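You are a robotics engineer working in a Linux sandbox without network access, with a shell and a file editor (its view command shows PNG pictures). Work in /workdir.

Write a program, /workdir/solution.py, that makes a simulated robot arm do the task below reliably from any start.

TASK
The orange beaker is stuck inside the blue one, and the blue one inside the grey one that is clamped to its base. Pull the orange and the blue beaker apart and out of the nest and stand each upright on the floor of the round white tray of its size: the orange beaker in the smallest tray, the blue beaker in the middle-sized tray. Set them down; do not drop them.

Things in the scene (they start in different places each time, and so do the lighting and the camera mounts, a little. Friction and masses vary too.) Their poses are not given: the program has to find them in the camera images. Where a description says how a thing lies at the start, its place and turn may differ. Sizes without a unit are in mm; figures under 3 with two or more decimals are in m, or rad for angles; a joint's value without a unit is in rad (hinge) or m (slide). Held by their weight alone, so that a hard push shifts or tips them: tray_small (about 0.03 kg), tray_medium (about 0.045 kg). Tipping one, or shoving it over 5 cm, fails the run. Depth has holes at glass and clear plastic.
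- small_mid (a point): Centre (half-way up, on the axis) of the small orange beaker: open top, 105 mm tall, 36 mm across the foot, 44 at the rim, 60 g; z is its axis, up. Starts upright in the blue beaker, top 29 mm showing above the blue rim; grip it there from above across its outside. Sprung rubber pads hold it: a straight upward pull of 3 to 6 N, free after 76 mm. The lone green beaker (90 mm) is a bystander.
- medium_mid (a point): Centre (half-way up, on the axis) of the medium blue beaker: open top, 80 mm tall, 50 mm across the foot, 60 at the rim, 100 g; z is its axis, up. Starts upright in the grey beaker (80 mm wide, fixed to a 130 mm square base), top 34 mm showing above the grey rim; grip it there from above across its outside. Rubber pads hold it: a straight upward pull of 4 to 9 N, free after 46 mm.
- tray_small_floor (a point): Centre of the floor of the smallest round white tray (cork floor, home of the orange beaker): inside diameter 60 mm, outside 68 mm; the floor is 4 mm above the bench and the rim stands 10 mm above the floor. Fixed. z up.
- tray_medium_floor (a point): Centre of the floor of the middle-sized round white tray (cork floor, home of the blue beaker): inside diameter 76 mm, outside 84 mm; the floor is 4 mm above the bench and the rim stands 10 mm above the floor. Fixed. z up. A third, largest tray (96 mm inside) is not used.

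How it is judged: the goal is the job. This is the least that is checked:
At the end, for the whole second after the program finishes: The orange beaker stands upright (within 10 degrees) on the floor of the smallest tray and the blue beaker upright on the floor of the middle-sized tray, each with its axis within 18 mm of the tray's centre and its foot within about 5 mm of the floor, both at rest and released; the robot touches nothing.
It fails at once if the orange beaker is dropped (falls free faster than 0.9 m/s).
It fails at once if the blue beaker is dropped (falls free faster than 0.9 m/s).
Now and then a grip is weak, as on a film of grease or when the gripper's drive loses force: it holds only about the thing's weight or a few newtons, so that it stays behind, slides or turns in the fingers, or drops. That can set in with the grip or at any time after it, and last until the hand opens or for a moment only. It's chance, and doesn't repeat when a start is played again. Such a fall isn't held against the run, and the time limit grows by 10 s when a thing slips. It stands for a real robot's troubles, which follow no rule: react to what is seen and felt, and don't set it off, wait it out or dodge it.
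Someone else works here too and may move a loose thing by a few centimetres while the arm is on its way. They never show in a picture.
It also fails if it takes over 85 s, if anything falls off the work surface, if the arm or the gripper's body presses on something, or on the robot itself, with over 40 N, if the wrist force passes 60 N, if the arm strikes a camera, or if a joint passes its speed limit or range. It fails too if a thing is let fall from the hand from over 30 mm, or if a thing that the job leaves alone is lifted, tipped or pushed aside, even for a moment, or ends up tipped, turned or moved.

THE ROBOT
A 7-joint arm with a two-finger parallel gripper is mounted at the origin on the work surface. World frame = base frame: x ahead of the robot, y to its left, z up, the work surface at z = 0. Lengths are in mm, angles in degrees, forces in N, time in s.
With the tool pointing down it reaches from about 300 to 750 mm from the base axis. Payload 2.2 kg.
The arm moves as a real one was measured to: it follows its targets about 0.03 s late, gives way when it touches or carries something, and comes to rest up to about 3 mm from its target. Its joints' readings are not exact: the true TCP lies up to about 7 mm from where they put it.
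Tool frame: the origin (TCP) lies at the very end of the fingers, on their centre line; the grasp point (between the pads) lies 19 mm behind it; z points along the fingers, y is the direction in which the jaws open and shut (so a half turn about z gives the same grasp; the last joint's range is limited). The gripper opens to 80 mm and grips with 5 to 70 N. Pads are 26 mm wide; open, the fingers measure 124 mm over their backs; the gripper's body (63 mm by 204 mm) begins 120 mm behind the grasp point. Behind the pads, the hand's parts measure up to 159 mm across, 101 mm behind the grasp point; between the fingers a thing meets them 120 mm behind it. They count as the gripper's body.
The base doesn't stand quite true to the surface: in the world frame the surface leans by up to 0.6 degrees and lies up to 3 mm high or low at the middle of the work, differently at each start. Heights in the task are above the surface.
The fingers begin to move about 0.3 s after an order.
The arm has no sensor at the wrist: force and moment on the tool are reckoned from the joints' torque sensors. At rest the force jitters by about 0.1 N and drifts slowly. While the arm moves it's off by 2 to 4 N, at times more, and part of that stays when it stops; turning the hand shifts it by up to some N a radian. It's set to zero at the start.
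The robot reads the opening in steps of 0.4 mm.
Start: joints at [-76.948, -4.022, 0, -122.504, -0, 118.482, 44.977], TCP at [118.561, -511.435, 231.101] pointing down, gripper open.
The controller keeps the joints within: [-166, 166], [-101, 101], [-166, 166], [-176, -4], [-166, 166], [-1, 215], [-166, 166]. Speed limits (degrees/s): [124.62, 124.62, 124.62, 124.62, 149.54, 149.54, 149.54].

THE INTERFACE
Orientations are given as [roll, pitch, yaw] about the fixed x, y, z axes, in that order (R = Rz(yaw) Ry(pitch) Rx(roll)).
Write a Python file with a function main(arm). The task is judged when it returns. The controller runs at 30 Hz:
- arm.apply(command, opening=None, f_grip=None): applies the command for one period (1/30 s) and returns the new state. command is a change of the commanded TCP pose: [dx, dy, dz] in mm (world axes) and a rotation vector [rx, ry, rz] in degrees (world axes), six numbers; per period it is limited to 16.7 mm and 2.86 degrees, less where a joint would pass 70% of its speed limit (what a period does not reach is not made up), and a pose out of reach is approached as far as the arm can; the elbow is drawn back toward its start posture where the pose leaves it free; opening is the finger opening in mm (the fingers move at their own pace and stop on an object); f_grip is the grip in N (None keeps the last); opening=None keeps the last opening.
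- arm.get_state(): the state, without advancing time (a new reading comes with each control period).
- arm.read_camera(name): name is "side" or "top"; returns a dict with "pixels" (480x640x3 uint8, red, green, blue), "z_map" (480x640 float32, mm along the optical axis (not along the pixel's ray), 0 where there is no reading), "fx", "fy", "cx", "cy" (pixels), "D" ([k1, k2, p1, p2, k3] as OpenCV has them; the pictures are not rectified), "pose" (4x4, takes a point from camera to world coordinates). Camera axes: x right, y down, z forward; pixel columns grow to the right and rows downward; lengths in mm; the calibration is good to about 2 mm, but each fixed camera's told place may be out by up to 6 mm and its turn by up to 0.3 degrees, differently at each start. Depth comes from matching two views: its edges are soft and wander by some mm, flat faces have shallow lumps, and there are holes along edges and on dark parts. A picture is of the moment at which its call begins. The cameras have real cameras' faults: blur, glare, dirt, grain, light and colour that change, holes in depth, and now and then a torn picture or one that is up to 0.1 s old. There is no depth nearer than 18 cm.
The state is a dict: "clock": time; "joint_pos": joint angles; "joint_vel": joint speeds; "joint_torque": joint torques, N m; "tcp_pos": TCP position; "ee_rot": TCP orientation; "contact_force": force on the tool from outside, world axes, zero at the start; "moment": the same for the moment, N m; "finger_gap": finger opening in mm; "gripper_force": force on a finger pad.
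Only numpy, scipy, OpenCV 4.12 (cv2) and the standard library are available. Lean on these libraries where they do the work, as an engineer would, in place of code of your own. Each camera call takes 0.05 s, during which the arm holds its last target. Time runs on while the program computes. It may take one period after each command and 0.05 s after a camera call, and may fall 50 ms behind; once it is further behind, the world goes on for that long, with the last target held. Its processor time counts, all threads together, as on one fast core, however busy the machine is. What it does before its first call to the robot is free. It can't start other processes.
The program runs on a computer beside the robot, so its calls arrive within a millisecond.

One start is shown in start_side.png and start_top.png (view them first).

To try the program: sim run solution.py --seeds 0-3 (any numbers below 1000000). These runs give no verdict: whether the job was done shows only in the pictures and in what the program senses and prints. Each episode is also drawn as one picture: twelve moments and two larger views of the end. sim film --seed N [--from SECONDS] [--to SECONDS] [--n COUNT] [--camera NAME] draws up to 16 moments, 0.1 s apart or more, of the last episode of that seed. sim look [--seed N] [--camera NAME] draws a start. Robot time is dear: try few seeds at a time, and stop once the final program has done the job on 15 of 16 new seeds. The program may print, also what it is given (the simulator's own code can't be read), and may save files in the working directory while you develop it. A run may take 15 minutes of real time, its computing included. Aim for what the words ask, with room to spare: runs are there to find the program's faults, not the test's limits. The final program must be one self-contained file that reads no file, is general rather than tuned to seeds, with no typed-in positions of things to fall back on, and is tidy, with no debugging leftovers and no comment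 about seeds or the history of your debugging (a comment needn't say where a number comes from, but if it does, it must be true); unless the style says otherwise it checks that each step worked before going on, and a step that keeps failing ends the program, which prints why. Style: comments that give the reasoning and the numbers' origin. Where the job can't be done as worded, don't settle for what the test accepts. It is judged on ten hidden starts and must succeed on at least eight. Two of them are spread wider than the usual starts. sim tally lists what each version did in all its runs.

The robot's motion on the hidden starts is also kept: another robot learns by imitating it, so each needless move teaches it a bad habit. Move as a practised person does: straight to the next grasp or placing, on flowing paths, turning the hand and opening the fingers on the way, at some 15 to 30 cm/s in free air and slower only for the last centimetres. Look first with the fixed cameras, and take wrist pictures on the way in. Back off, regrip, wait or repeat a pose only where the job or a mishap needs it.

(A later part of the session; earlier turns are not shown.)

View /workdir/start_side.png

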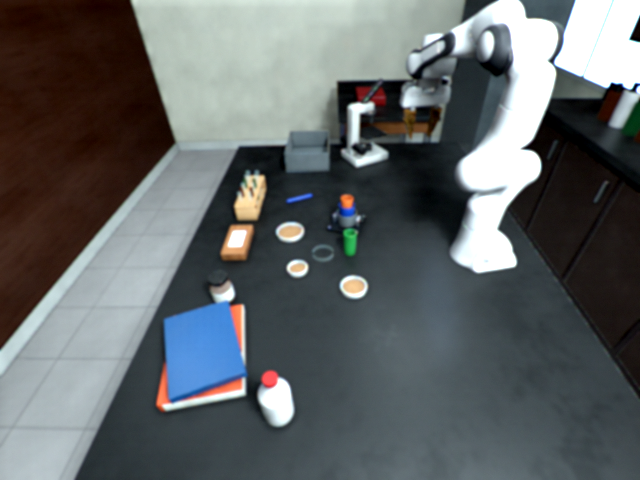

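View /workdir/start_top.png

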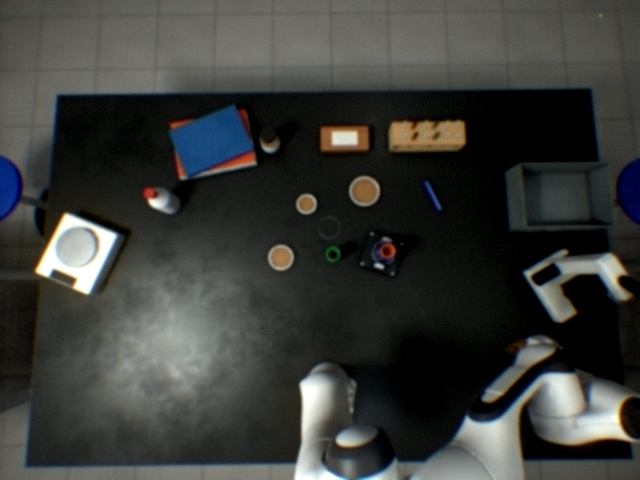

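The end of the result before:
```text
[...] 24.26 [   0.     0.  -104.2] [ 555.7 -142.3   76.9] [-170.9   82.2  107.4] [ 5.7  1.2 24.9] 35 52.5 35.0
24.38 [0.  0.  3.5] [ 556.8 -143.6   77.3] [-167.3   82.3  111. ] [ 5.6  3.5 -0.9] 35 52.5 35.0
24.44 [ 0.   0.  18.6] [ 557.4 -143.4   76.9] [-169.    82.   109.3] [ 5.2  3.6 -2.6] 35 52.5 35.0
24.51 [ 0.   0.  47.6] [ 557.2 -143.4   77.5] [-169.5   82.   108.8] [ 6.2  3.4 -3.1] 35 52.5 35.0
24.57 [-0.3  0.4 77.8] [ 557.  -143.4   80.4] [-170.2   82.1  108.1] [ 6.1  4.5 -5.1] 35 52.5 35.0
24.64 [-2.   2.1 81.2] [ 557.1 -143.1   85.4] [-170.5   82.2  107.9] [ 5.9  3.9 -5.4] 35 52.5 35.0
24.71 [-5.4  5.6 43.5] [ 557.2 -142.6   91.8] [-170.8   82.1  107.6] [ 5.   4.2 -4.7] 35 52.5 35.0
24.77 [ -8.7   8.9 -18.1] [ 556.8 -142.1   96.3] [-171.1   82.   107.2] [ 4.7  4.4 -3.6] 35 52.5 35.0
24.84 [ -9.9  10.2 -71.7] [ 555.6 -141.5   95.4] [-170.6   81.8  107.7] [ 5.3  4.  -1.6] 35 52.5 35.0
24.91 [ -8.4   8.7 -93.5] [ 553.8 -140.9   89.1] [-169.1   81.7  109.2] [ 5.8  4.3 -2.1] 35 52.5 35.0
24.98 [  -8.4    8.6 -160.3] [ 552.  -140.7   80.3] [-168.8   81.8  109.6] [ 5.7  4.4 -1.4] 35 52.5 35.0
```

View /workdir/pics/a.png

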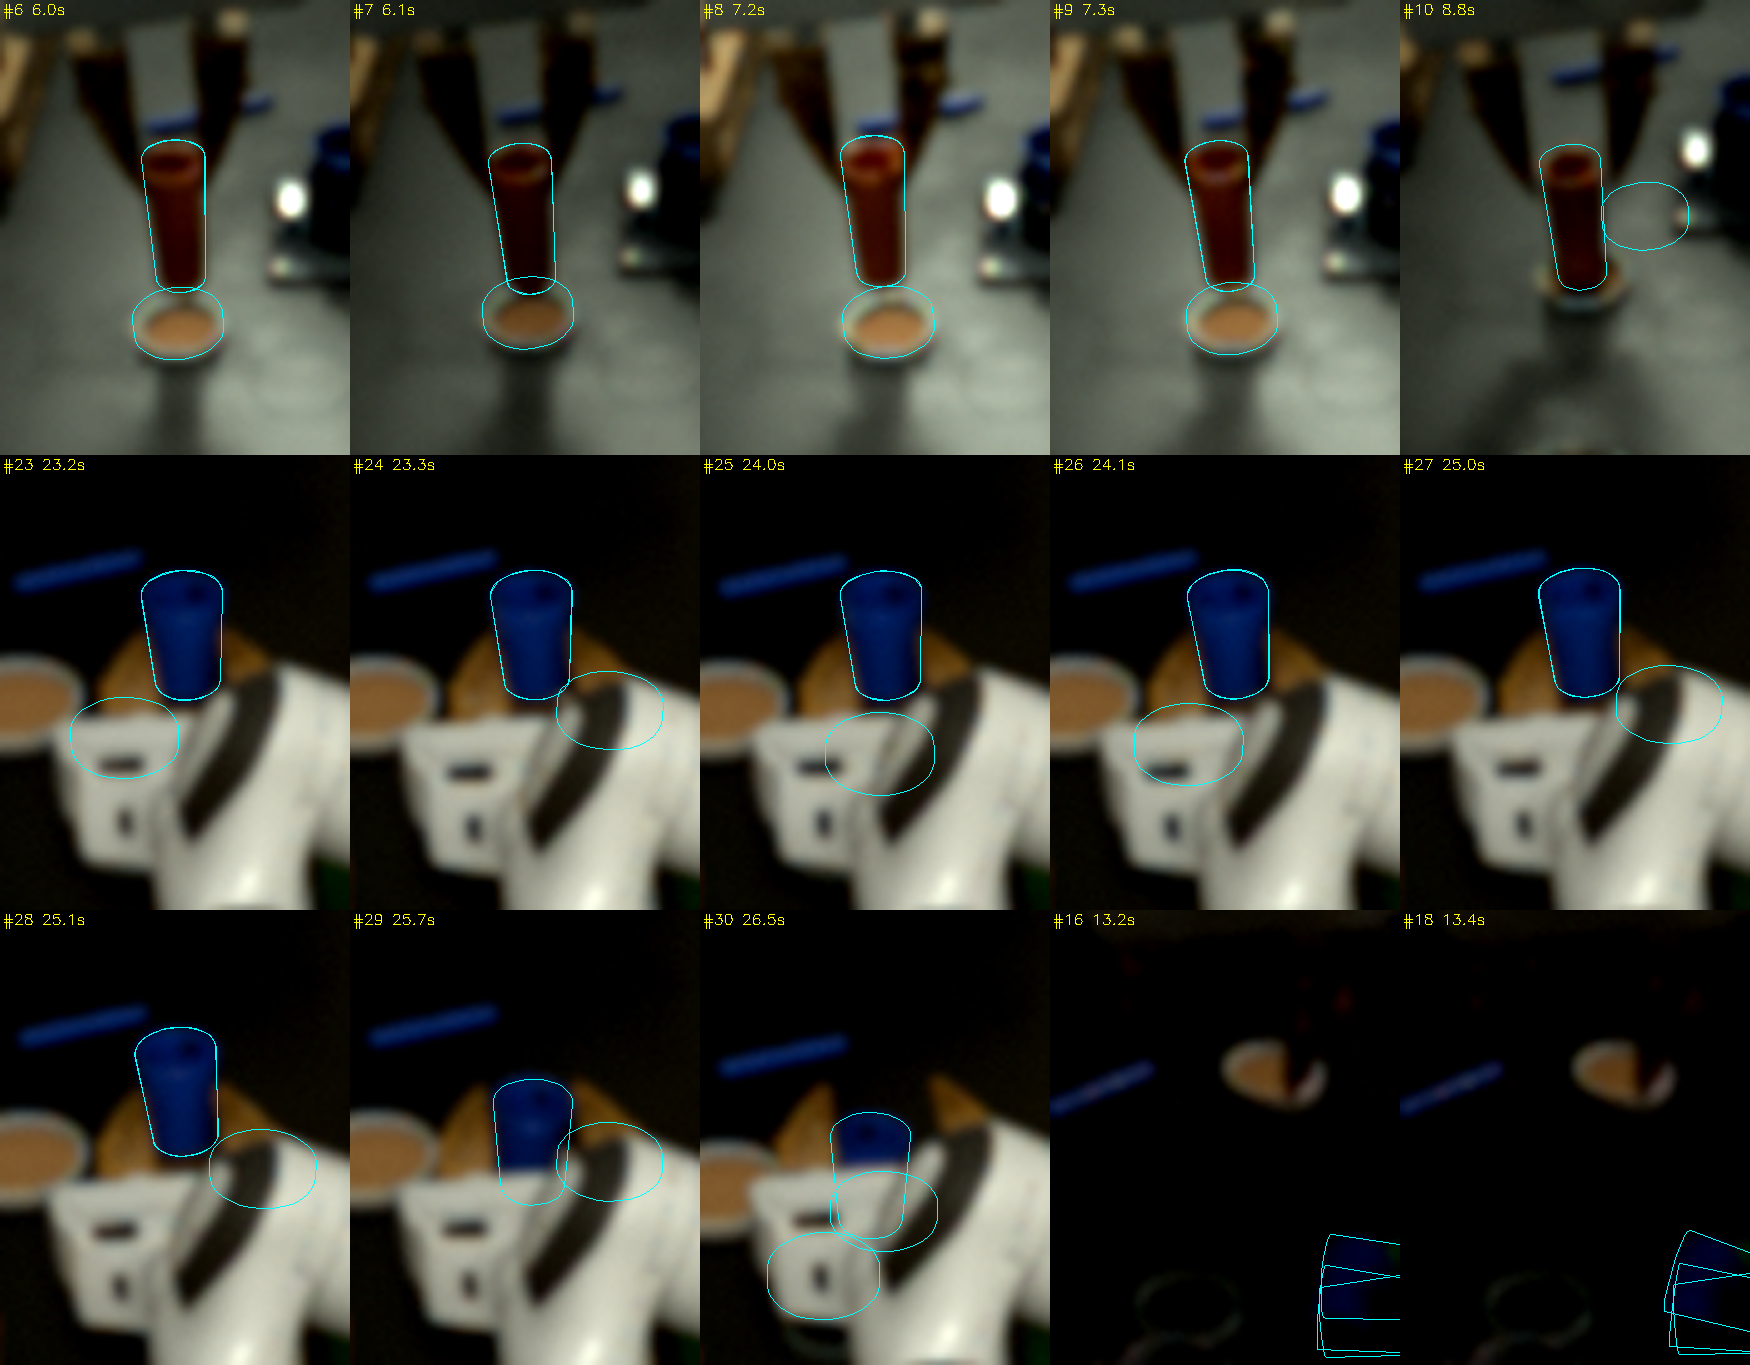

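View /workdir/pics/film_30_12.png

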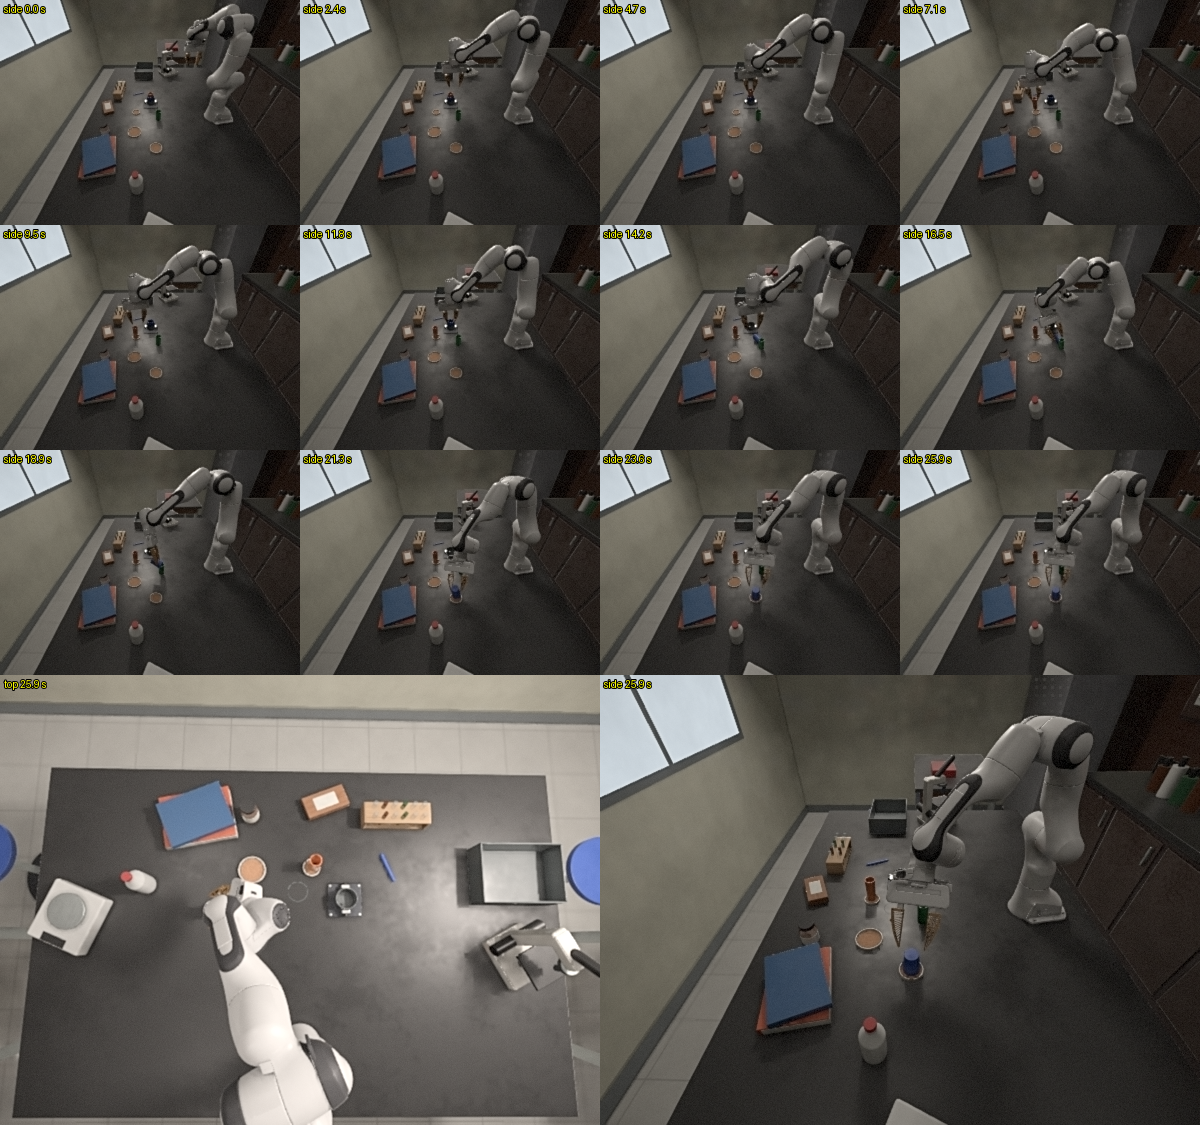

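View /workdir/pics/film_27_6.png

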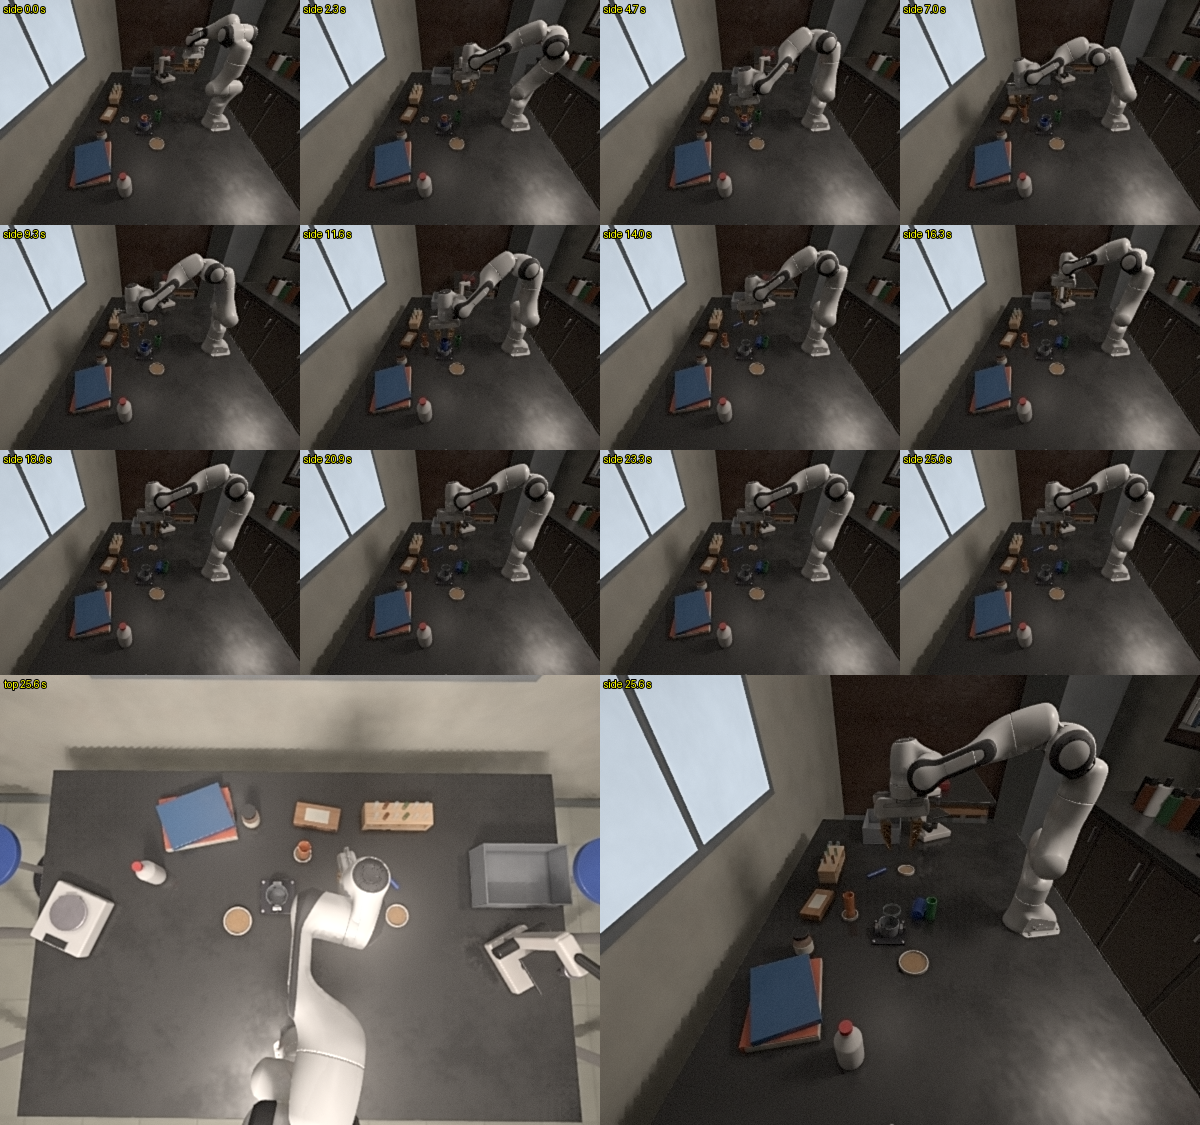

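```bash
cd /workdir; cp solution.py dev/v1.py; python3 - <<'E'
import sys,re;sys.path.insert(0,'dev');from ed import edit
def between(a,b,new):
    s=open('solution.py').read();i=s.index(a);j=s.index(b,i);open('solution.py','w').write(s[:i]+new+s[j:])
between("def tray_shape","def hand_shapes",'''# A model maps each tint to the solids whose outlines show in it.

def tray_model(size, sight):
    """The white outside and the cork, for a line of sight.

    The outside alone misleads when the tray is backlit and its near wall dark, the cork alone when
    it is burnt out. The cork shows where the floor and the rim's opening overlap.
    """
    depth, inside = TRAY_HEIGHT - TRAY_FLOOR, size / 2 - 4
    skew = sight * [1, 1, 0] / sight[2] * depth / 2
    arcs = ring(inside, 0) + skew, ring(inside, 0) - skew
    lens = np.vstack([arcs[0][length(arcs[0] + skew) <= inside], arcs[1][length(arcs[1] - skew) <= inside]])
    lens = lens + (TRAY_FLOOR + depth / 2) * UP
    return {WHITE_TINT: [Solid(np.vstack([ring(size / 2, 0), ring(size / 2, TRAY_HEIGHT)]))],
            AMBER_TINT: [Solid(np.vstack([lens, lens + 0.1 * UP]))]}


def beaker_solid(beaker, nested=False):
    """Origin at the centre of the foot, z toward the rim."""
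    corners = np.vstack([ring(beaker.foot / 2, 0), ring(beaker.rim / 2, beaker.height)])
    low = beaker.height - beaker.shows + 4 if nested else -np.inf
    return Solid(corners, low, beaker.height - 2)


def beaker_model(beaker, nested=False):
    return {beaker.tint: [beaker_solid(beaker, nested)]}


''')
between("def best_shift","def with_turn",'''def best_shift(view, model, pos, rot, reach, flat):
    """The move across the line of sight, up to `reach`, that lays the outline on most edges."""
    mm_per_px = (pos - view.origin) @ view.rot[:, 2] / view.K[0, 0]
    n = int(reach / mm_per_px) + 1
    shifts, total = np.mgrid[-n:n + 1, -n:n + 1].reshape(2, -1).T, 0
    for tint, solids in model.items():
        points, normals = outline_of(solids, view, pos, rot)
        uvz = view.project(points @ rot.T + pos)
        at = uvz[:, :2] + shifts[:, None]
        # tanh keeps a few strong edges from outvoting a whole faint outline.
        score = np.tanh(tint_fall(view.tinted(tint), at, normals) / 40)
        inside, hidden = depth_zones(view, at - 1.5 * normals, uvz[:, 2] - reach * flat)
        if not flat:
            score += 1.0 * inside - depth_zones(view, at + 1.5 * normals, uvz[:, 2])[0]
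        total += (score * ~hidden).sum(axis=1)
    return view.rot[:, :2] @ shifts[total.argmax()] * mm_per_px


''')
edit(
("FINGER_TINT, TRAY_TINT = (1, 0, -1), (0.4, 0.4, 0.2)","AMBER_TINT, WHITE_TINT = (1, 0, -1), (0.4, 0.4, 0.2)    # fingers and cork; trays"),
("def hand_shapes(","def hand_model("),
("    return [*fingers, Solid(body, low=-180)]","    return {AMBER_TINT: [*fingers, Solid(body, low=-180)]}"),
('''def outline_of(shapes, view, pos, rot):
    return [np.vstack(part) for part in zip(*(s.outline(view, pos, rot) for s in shapes))]''','''def outline_of(solids, view, pos, rot):
    return [np.vstack(part) for part in zip(*(s.outline(view, pos, rot) for s in solids))]'''),
('''        return cv2.transform(self.pixels.astype(np.float32), np.float32([tint]))''','''        if tint not in self._tinted:
            self._tinted[tint] = cv2.transform(self.pixels.astype(np.float32), np.float32([tint]))
        return self._tinted[tint]'''),
("        self.rays = self._rays[name]\n","        self.rays, self._tinted = self._rays[name], {}\n"),
("def find_edges(view, image,","def find_edges(view, tint,"),
("fall = tint_fall(image, at, normals)\n    near","fall = tint_fall(view.tinted(tint), at, normals)\n    near"),
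("def fit(views, tint, shapes, pos,","def fit(views, model, pos,"),
("    images = [view.tinted(tint) for view in views]\n","    channels = list(product(views, model))\n"),
("[0.7] * 2 * len(views)]","[0.7] * 2 * len(channels)]"),
("best_shift(views[0], images[0], shapes, pos","best_shift(views[0], model, pos"),
("np.zeros(2 * len(views))","np.zeros(2 * len(channels))"),
("for i, (view, image) in enumerate(zip(views, images)):\n            points, normals = outline_of(shapes,","for i, (view, tint) in enumerate(channels):\n            points, normals = outline_of(model[tint],"),
("find_edges(view, image, uvz, normals, span)\n            found","find_edges(view, tint, uvz, normals, span)\n            found"),
("for s in shapes))\n            points, read","for s in model[tint]))\n            points, read"),
('''def find_trays(''','''def fit_tray(view, size, pos, reach=0):
    return fit([view], tray_model(size, pos - view.origin), pos, slack=60, reach=reach, flat=True)


def find_trays('''),
('''fit([view], TRAY_TINT, tray_shape(size), bench.under(xy[row + n, col + n]),
                    flat=True)''','''fit_tray(view, size, bench.under(xy[row + n, col + n]))'''),
('''{size: fit([side], TRAY_TINT, tray_shape(size), self.bench.under(pos),
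                               slack=30, reach=25, flat=True) for size, pos in from_top.items()}''','''{size: fit_tray(side, size, self.bench.under(pos), reach=25)
                     for size, pos in from_top.items()}'''),
('''        old, shape = self.trays[size], tray_shape(size)
        fits = [fit([view], TRAY_TINT, shape, old, slack=60, reach=55, flat=True)
                for view in views]
        found = max(fits, key=lambda f: f.support)
''','''        old = self.trays[size]
        found = max((fit_tray(view, size, old, reach=55) for view in views), key=lambda f: f.support)
'''),
("FINGER_TINT, hand_shapes(","hand_model("),
("        shape = beaker_shape(beaker)\n","        model, solid = beaker_model(beaker), beaker_solid(beaker)\n"),
("shape, turned = beaker_shape(beaker), rot","model, turned = beaker_model(beaker), rot"),
)
s=open('solution.py').read()
s=re.sub(r"\w+\.tint, beaker_shape\(","beaker_model(",s).replace("beaker.tint, shape,","model,").replace("beaker_shape(beaker)[0]","beaker_solid(beaker)").replace("shape[0].","solid.")
open('solution.py','w').write(s)
E
grep -n "shape" solution.py | grep -v "\.shape\|reshape"
cat > dev/t9.py <<'E'
import sys,glob,pickle,time;sys.path.insert(0,'.');sys.path.insert(0,'dev')
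import solution as S, v1
from solution import *
from rep import load
from show import sheet
cv2.setNumThreads(1);np.set_printoptions(precision=1,suppress=True,linewidth=220)
def pose(st):return Pose(st['tcp_pos'],Rotation.from_euler('xyz',st['ee_rot'],degrees=True).as_matrix())
seen=set();T=[]
for n in sorted(glob.glob('old/*.pkl')+glob.glob('logs/*.pkl')):
    P=pickle.load(open(n[:-4]+'.p0','rb'));key=round(P[0][2]['pose'][0,3],2)
    if key in seen:continue
    seen.add(key);top,side=View('top',P[0][2]),View('side',P[1][2]);bt,bs=Bench(top),Bench(side)
    o=v1.Scene(P[0][2],P[1][2],pose(P[0][1]));print(n,'old shift',o.top_shift)
    t1=v1.find_trays(v1.View('top',P[0][2]),bt)
    for size,p in t1.items():
        t=fit_tray(top,size,p);f=fit_tray(side,size,bs.under(p),25);g=v1.fit([v1.View('side',P[1][2])],v1.TRAY_TINT,v1.tray_shape(size),bs.under(p),slack=30,reach=25,flat=True)
        print('   ',size,'top new-old',(t.pos-p)[:2],'%.2f'%t.support,' side-top new',(f.pos-t.pos)[:2],'%.2f'%f.support,' old',(g.pos-p)[:2],'%.2f'%g.support)
        if size==68:
            u0,v0=(side.project(f.pos[None])[0,:2]-[17,16]).astype(int)
            im=cv2.resize((255*(side.pixels[v0:v0+30,u0:u0+36,::-1]/255.)**.7).astype(np.uint8),None,fx=10,fy=10,interpolation=cv2.INTER_CUBIC)
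            for so in tray_model(size,f.pos-side.origin).values():
                cv2.polylines(im,[cv2.convexHull(((side.project(so[0].corners+f.pos)[:,:2]-[u0,v0]+.5)*10).astype(np.int32))],True,(255,255,0))
            T.append(im)
    a=fit([side],beaker_model(ORANGE,True),o.nest,slack=(20,20,0));p=o.nest-o.top_shift;b=fit([top],beaker_model(ORANGE,True),bt.under(p)+19*UP,slack=(20,20,0));print('    beaker side-top',(a.pos-b.pos)[:2])
sheet(T,5)
E
sed -i 's/^from solution import \*/from solution import *\nFINGER_TINT=AMBER_TINT/' dev/show.py; OMP_NUM_THREADS=1 python3 dev/t9.py
```

View /workdir/pics/a.png

```text
5:on the way down to a grasp or a placing, shape models of the fingers, the beaker and the tray are
106:# ---------------------------------------------------------------- pictures and shape fitting
145:    """A convex shape. What lies below `low` is hidden; above `high` is a beaker's open mouth."""
235:    A shape's own front is at most about 40 mm nearer than its silhouette.
logs/r_1799226385164439472.pkl old shift [1.8 1.6 1.5]
    68 top new-old [-0.5  0.2] 0.83  side-top new [2.3 2.2] 0.68  old [1.8 1.6] 0.84
    84 top new-old [0.1 0.4] 0.73  side-top new [-1.   4.6] 0.64  old [-1.8  2.1] 0.87
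    104 top new-old [-0.2 -0.3] 0.93  side-top new [2.5 3.2] 0.68  old [1.8 0.9] 0.82
    beaker side-top [1.6 6.4]
logs/r_1799226437109531126.pkl old shift [-1.8  5.2 -1.6]
    68 top new-old [-0.4  0.2] 0.93  side-top new [-1.3  6.4] 0.83  old [-1.8  5.2] 0.89
    84 top new-old [-0.3 -0. ] 0.95  side-top new [-1.5  5.3] 0.77  old [-2.7  3.6] 0.87
    104 top new-old [-0.6  0.5] 0.95  side-top new [-0.4  8.4] 0.80  old [-1.4  6.1] 0.88
    beaker side-top [-1.6 11.3]
logs/r_1799226486453057790.pkl old shift [-8.2 -2.2  1.4]
    68 top new-old [-1.  -0.7] 0.78  side-top new [-8.5 -2. ] 0.85  old [-9.1 -4.3] 0.91
    84 top new-old [-0.1  0.6] 0.86  side-top new [-7.2 -1.5] 0.89  old [-7.9 -2.2] 0.91
    104 top new-old [-0.5  0.5] 0.80  side-top new [-8.5 -0.4] 0.88  old [-8.2 -1.4] 0.94
    beaker side-top [-6.  -1.2]
logs/r_1799226490693883983.pkl old shift [-0.6 -5.7  5.1]
    68 top new-old [-0.5 -0.1] 0.90  side-top new [3.8 1.6] 0.51  old [ 4.  -9.5] 0.50
    84 top new-old [ 0.2 -0.7] 0.93  side-top new [-0.9 -2.8] 0.73  old [-0.6 -5.7] 0.88
    104 top new-old [-0.2 -0.6] 0.92  side-top new [1.8 0.4] 0.57  old [ 2.1 -4.8] 0.69
    beaker side-top [ 3.6 -0.5]
old/r_1799225511819830908.pkl old shift [-0.7  3.3  3.8]
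    68 top new-old [ 0.1 -0.2] 0.88  side-top new [-0.3  2.1] 0.80  old [-0.2  0.8] 0.89
    84 top new-old [-0.1  0.9] 0.78  side-top new [-1.  5.] 0.81  old [-0.7  4.6] 0.90
    104 top new-old [-0.7  0.5] 0.77  side-top new [-1.3  3.9] 0.80  old [-1.3  3.3] 0.90
    beaker side-top [0.2 6.2]
old/r_1799225513794312990.pkl old shift [ 1.8  4.7 -2. ]
    68 top new-old [-0.7  0.6] 0.79  side-top new [3.2 4.4] 0.95  old [2.3 4.7] 0.96
    84 top new-old [-0.5  0.5] 0.76  side-top new [2.3 5.7] 0.92  old [1.4 5.1] 0.96
    104 top new-old [-0.1 -1. ] 0.80  side-top new [1.9 2.9] 0.93  old [1.8 1.3] 0.95
    beaker side-top [0.7 3.4]
old/r_1799225514180085366.pkl old shift [  3.1 -17.9  -4. ]
    68 top new-old [-0.3  1.1] 0.84  side-top new [  1.3 -18.2] 0.84  old [  1.2 -19. ] 0.90
    84 top new-old [-0.4 -0.3] 0.92  side-top new [  3.6 -16.1] 0.80  old [  3.1 -17.9] 0.86
    104 top new-old [-0.3 -0.2] 0.94  side-top new [  3.7 -15.7] 0.82  old [  3.1 -17.4] 0.87
    beaker side-top [  2.7 -12.4]
old/r_1799225542349395445.pkl old shift [ 4.3 -4.6 -1.9]
    68 top new-old [0.1 0.6] 0.92  side-top new [ 4.5 -4.6] 0.58  old [ 4.3 -7.1] 0.82
    84 top new-old [-0.3  0. ] 0.76  side-top new [ 4.4 -3.6] 0.61  old [ 4.4 -3.8] 0.87
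    104 top new-old [-0.9  0.8] 0.77  side-top new [ 5.  -2.9] 0.66  old [ 4.1 -4.6] 0.86
    beaker side-top [ 3.3 -0.3]
old/r_1799225555971528598.pkl old shift [0.1 2.8 4.6]
    68 top new-old [-0.2  0.6] 0.93  side-top new [2.5 3.5] 0.74  old [2.2 3.7] 0.96
    84 top new-old [ 0.  -0.1] 0.86  side-top new [-0.9 -1.6] 0.49  old [-0.9 -1.7] 0.86
    104 top new-old [-0.4  0.3] 0.94  side-top new [0.2 2.6] 0.68  old [0.1 2.8] 0.91
    beaker side-top [0.8 3.4]
old/r_1799226150110301129.pkl old shift [-2.6 -8.1 -0.3]
    68 top new-old [-0.  -0.1] 0.74  side-top new [-5.2 -6.4] 0.75  old [-5.5 -8.1] 0.83
    84 top new-old [-0.5  0.3] 0.79  side-top new [-2.9 -9. ] 0.74  old [-2.6 -8.1] 0.85
    104 top new-old [-0.1  0.6] 0.79  side-top new [-3.2 -9.4] 0.62  old [-2.5 -8.5] 0.83
    beaker side-top [-4.9 -3.5]
old/r_1799226151440236890.pkl old shift [3.3 0.2 2.8]
    68 top new-old [-0.1 -0.6] 0.76  side-top new [3.3 0.4] 0.79  old [ 3.3 -0.4] 0.76
    84 top new-old [-0.3  0.6] 0.75  side-top new [4.5 0.4] 0.83  old [4.2 0.5] 0.85
    104 top new-old [-0.9 -0.8] 0.81  side-top new [3.9 1.2] 0.78  old [3.3 0.2] 0.79
    beaker side-top [4.5 6.8]
old/r_1799226226154266890.pkl old shift [-5.   0.4 -9.8]
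    68 top new-old [ 0.1 -0.2] 0.66  side-top new [-3.   3.9] 0.87  old [-3.6  1.1] 0.94
    84 top new-old [ 0. -0.] 0.49  side-top new [-6.2  1. ] 0.86  old [-6.3 -0.3] 0.89
    beaker side-top [2.1 2.7]
old/r_1799226230217098076.pkl old shift [11.7 -4.4  3.6]
    68 top new-old [-0.7 -0.6] 0.84  side-top new [13.  -2.6] 0.65  old [11.7 -5.3] 0.85
    84 top new-old [ 0.4 -0.2] 0.85  side-top new [12.2 -3.3] 0.80  old [12.1 -4.4] 0.92
    104 top new-old [-1.4  0.5] 0.79  side-top new [10.7 -0.3] 0.75  old [10.4 -3.5] 0.86
    beaker side-top [12.2  1.3]
```

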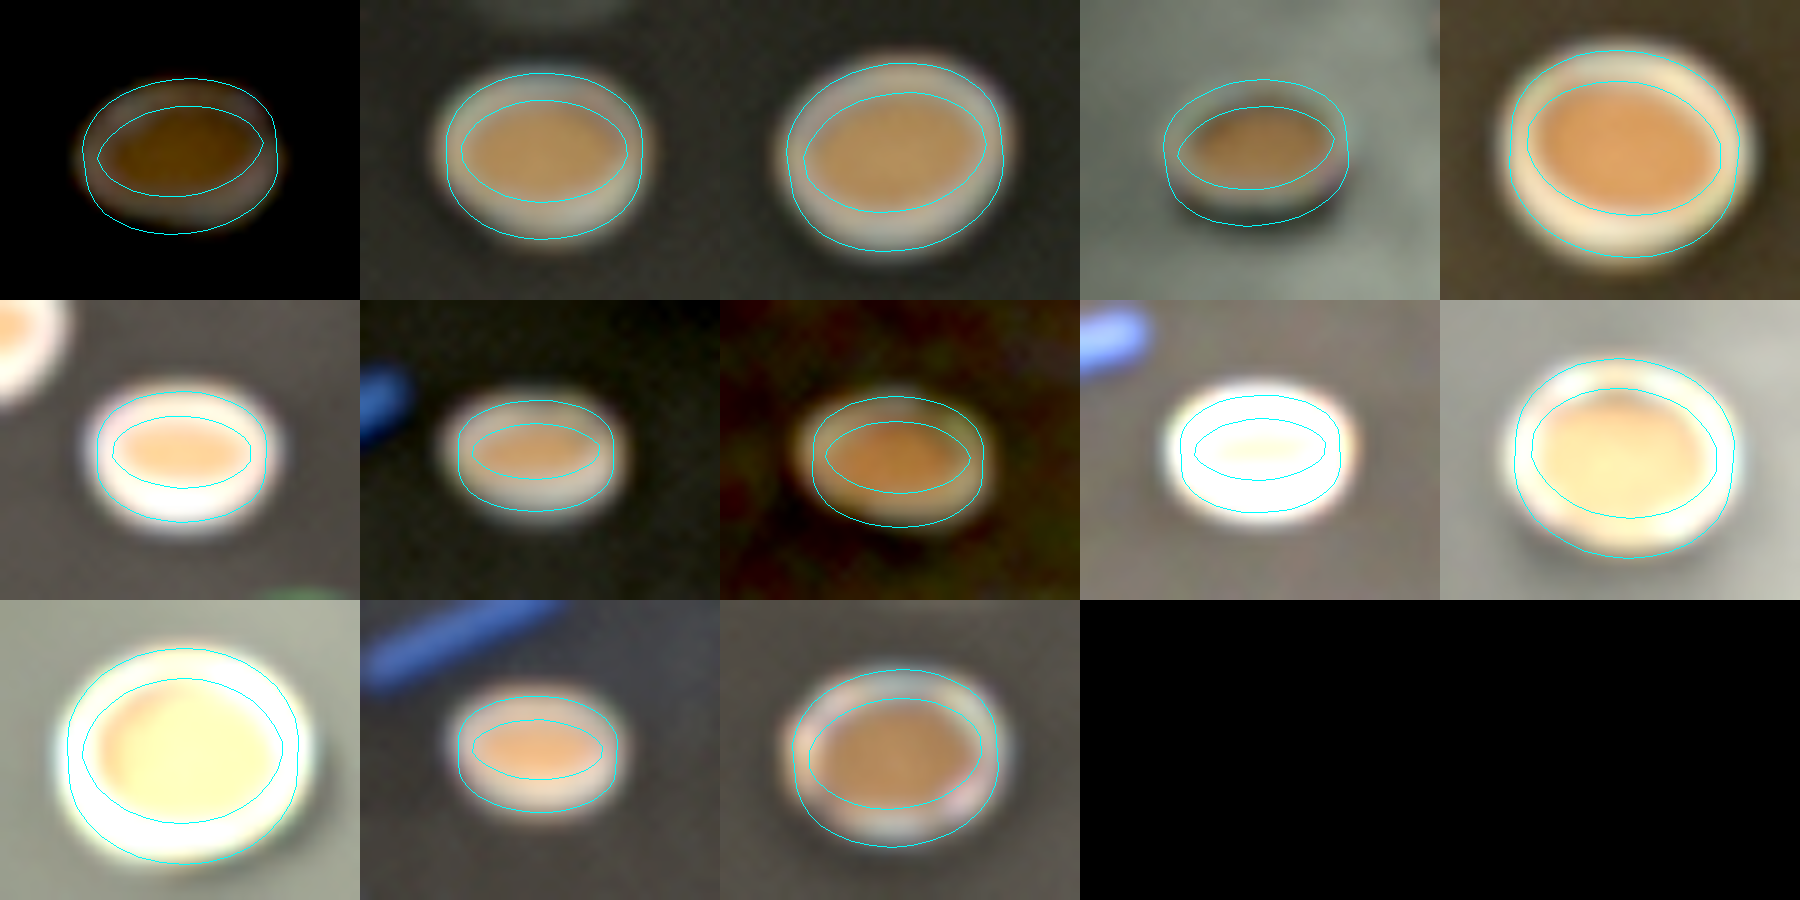

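```bash
cd /workdir; cat > dev/t10.py <<'E'
import sys,glob,pickle,time;sys.path.insert(0,'.');sys.path.insert(0,'dev')
import solution as S
from solution import *
from show import sheet
seen=set();T=[];mm=cv2.minMaxLoc
for n in sorted(glob.glob('old/*.pkl')+glob.glob('logs/*.pkl')):
    P=pickle.load(open(n[:-4]+'.p0','rb'));key=round(P[0][2]['pose'][0,3],2)
    if key in seen:continue
    seen.add(key);top=View('top',P[0][2]);o=[]
    def f(m):
        r=mm(m);m2=cv2.circle(m.copy(),r[3],10,0,-1);o.append('%.2f/%.2f'%(r[1],m2.max()));return r
    cv2.minMaxLoc=f;t=find_trays(top,Bench(top));print(n,o,list(t))
    T.append(cv2.resize(top.pixels[130:330,180:480,::-1],None,fx=1.5,fy=1.5))
sheet(T,4)
E
OMP_NUM_THREADS=1 python3 dev/t10.py
```

View /workdir/pics/a.png

```text
logs/r_1799226385164439472.pkl ['0.96/0.63', '0.94/0.70', '0.96/0.67'] [68, 84, 104]
logs/r_1799226437109531126.pkl ['0.94/0.60', '0.93/0.68', '0.93/0.66'] [68, 84, 104]
logs/r_1799226486453057790.pkl ['0.96/0.68', '0.96/0.68', '0.96/0.69'] [68, 84, 104]
logs/r_1799226490693883983.pkl ['0.92/0.60', '0.94/0.69', '0.93/0.66'] [68, 84, 104]
old/r_1799225511819830908.pkl ['0.96/0.61', '0.95/0.70', '0.96/0.68'] [68, 84, 104]
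old/r_1799225513794312990.pkl ['0.96/0.63', '0.96/0.70', '0.95/0.69'] [68, 84, 104]
old/r_1799225514180085366.pkl ['0.95/0.62', '0.95/0.68', '0.96/0.67'] [68, 84, 104]
old/r_1799225542349395445.pkl ['0.96/0.60', '0.96/0.69', '0.93/0.66'] [68, 84, 104]
old/r_1799225555971528598.pkl ['0.95/0.61', '0.93/0.69', '0.96/0.66'] [68, 84, 104]
old/r_1799226150110301129.pkl ['0.96/0.71', '0.94/0.72', '0.92/0.65'] [68, 84, 104]
old/r_1799226151440236890.pkl ['0.96/0.66', '0.95/0.69', '0.94/0.67'] [68, 84, 104]
old/r_1799226226154266890.pkl ['0.87/0.55', '0.84/0.70', '0.76/0.64'] []
old/r_1799226230217098076.pkl ['0.95/0.74', '0.93/0.66', '0.92/0.66'] [68, 84, 104]
```

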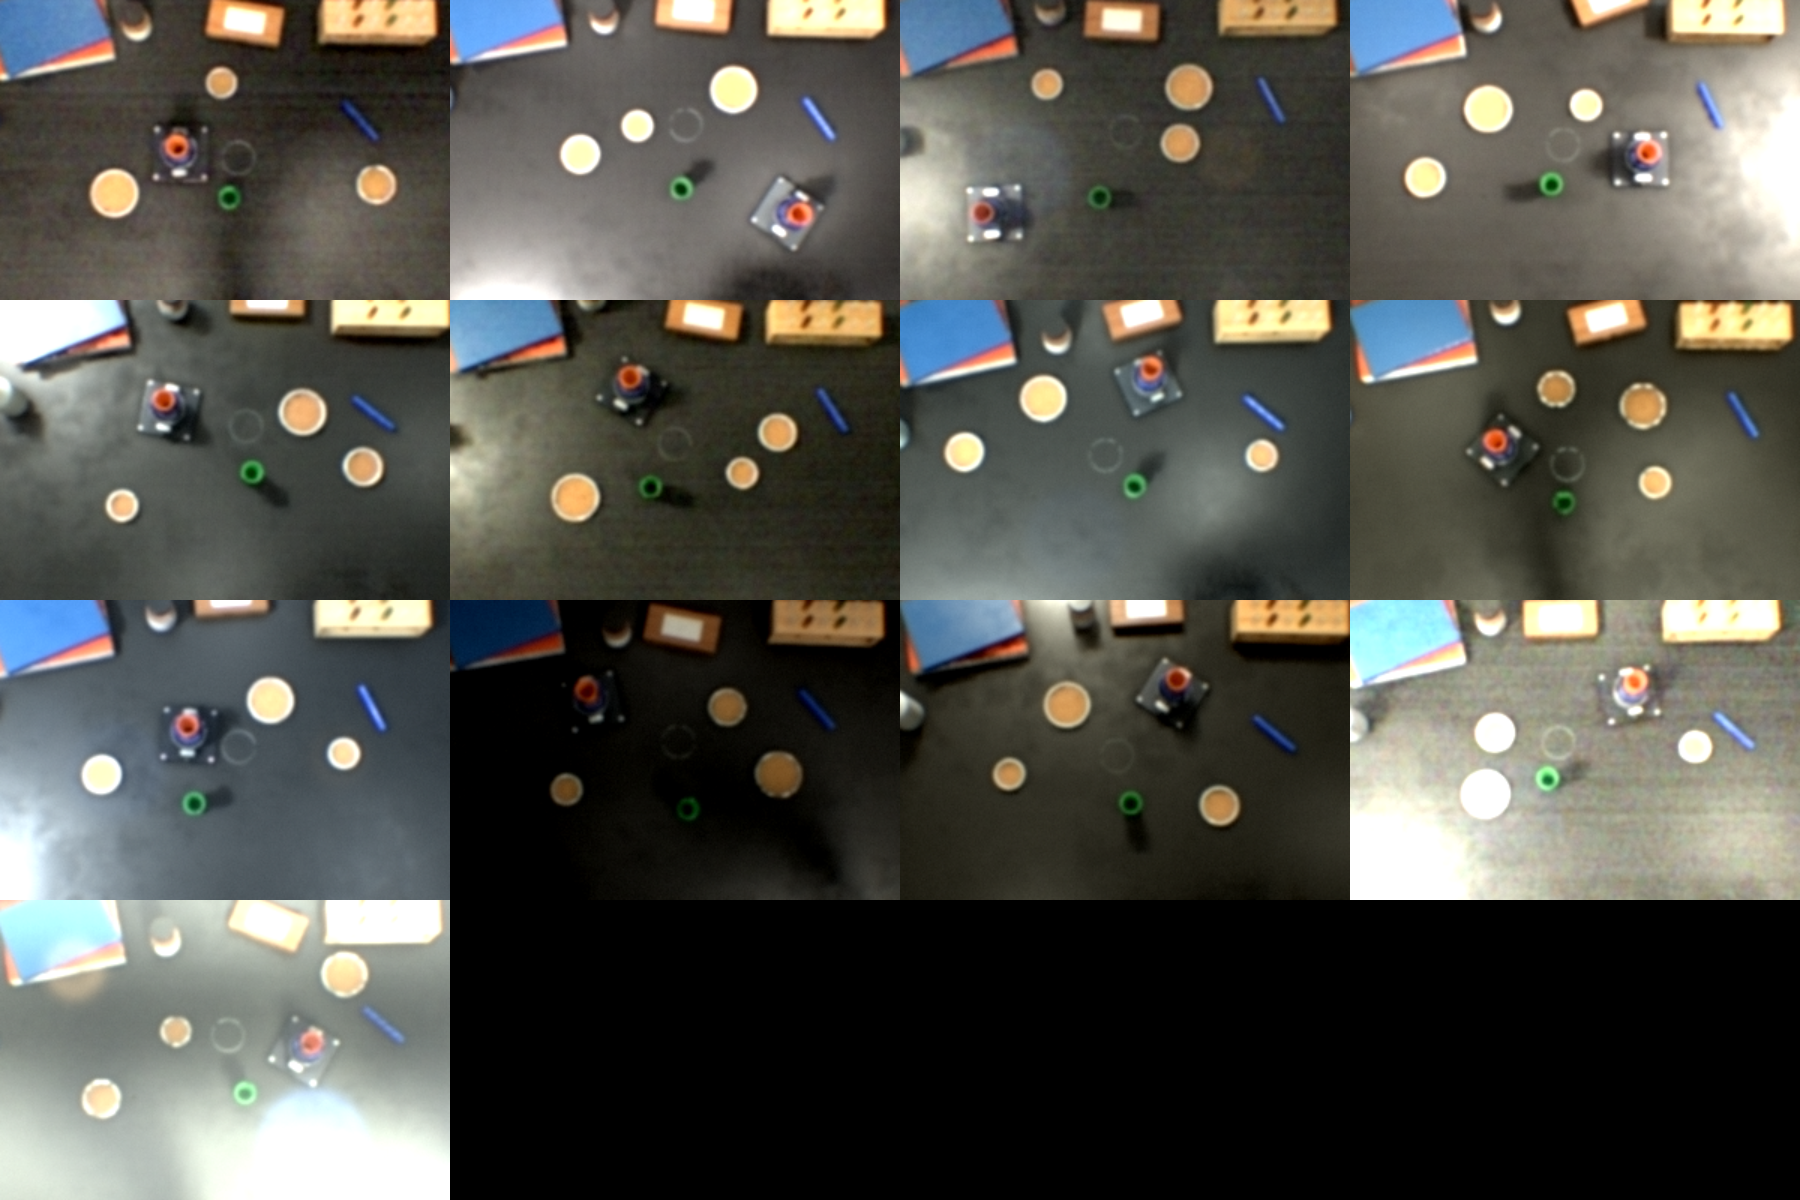

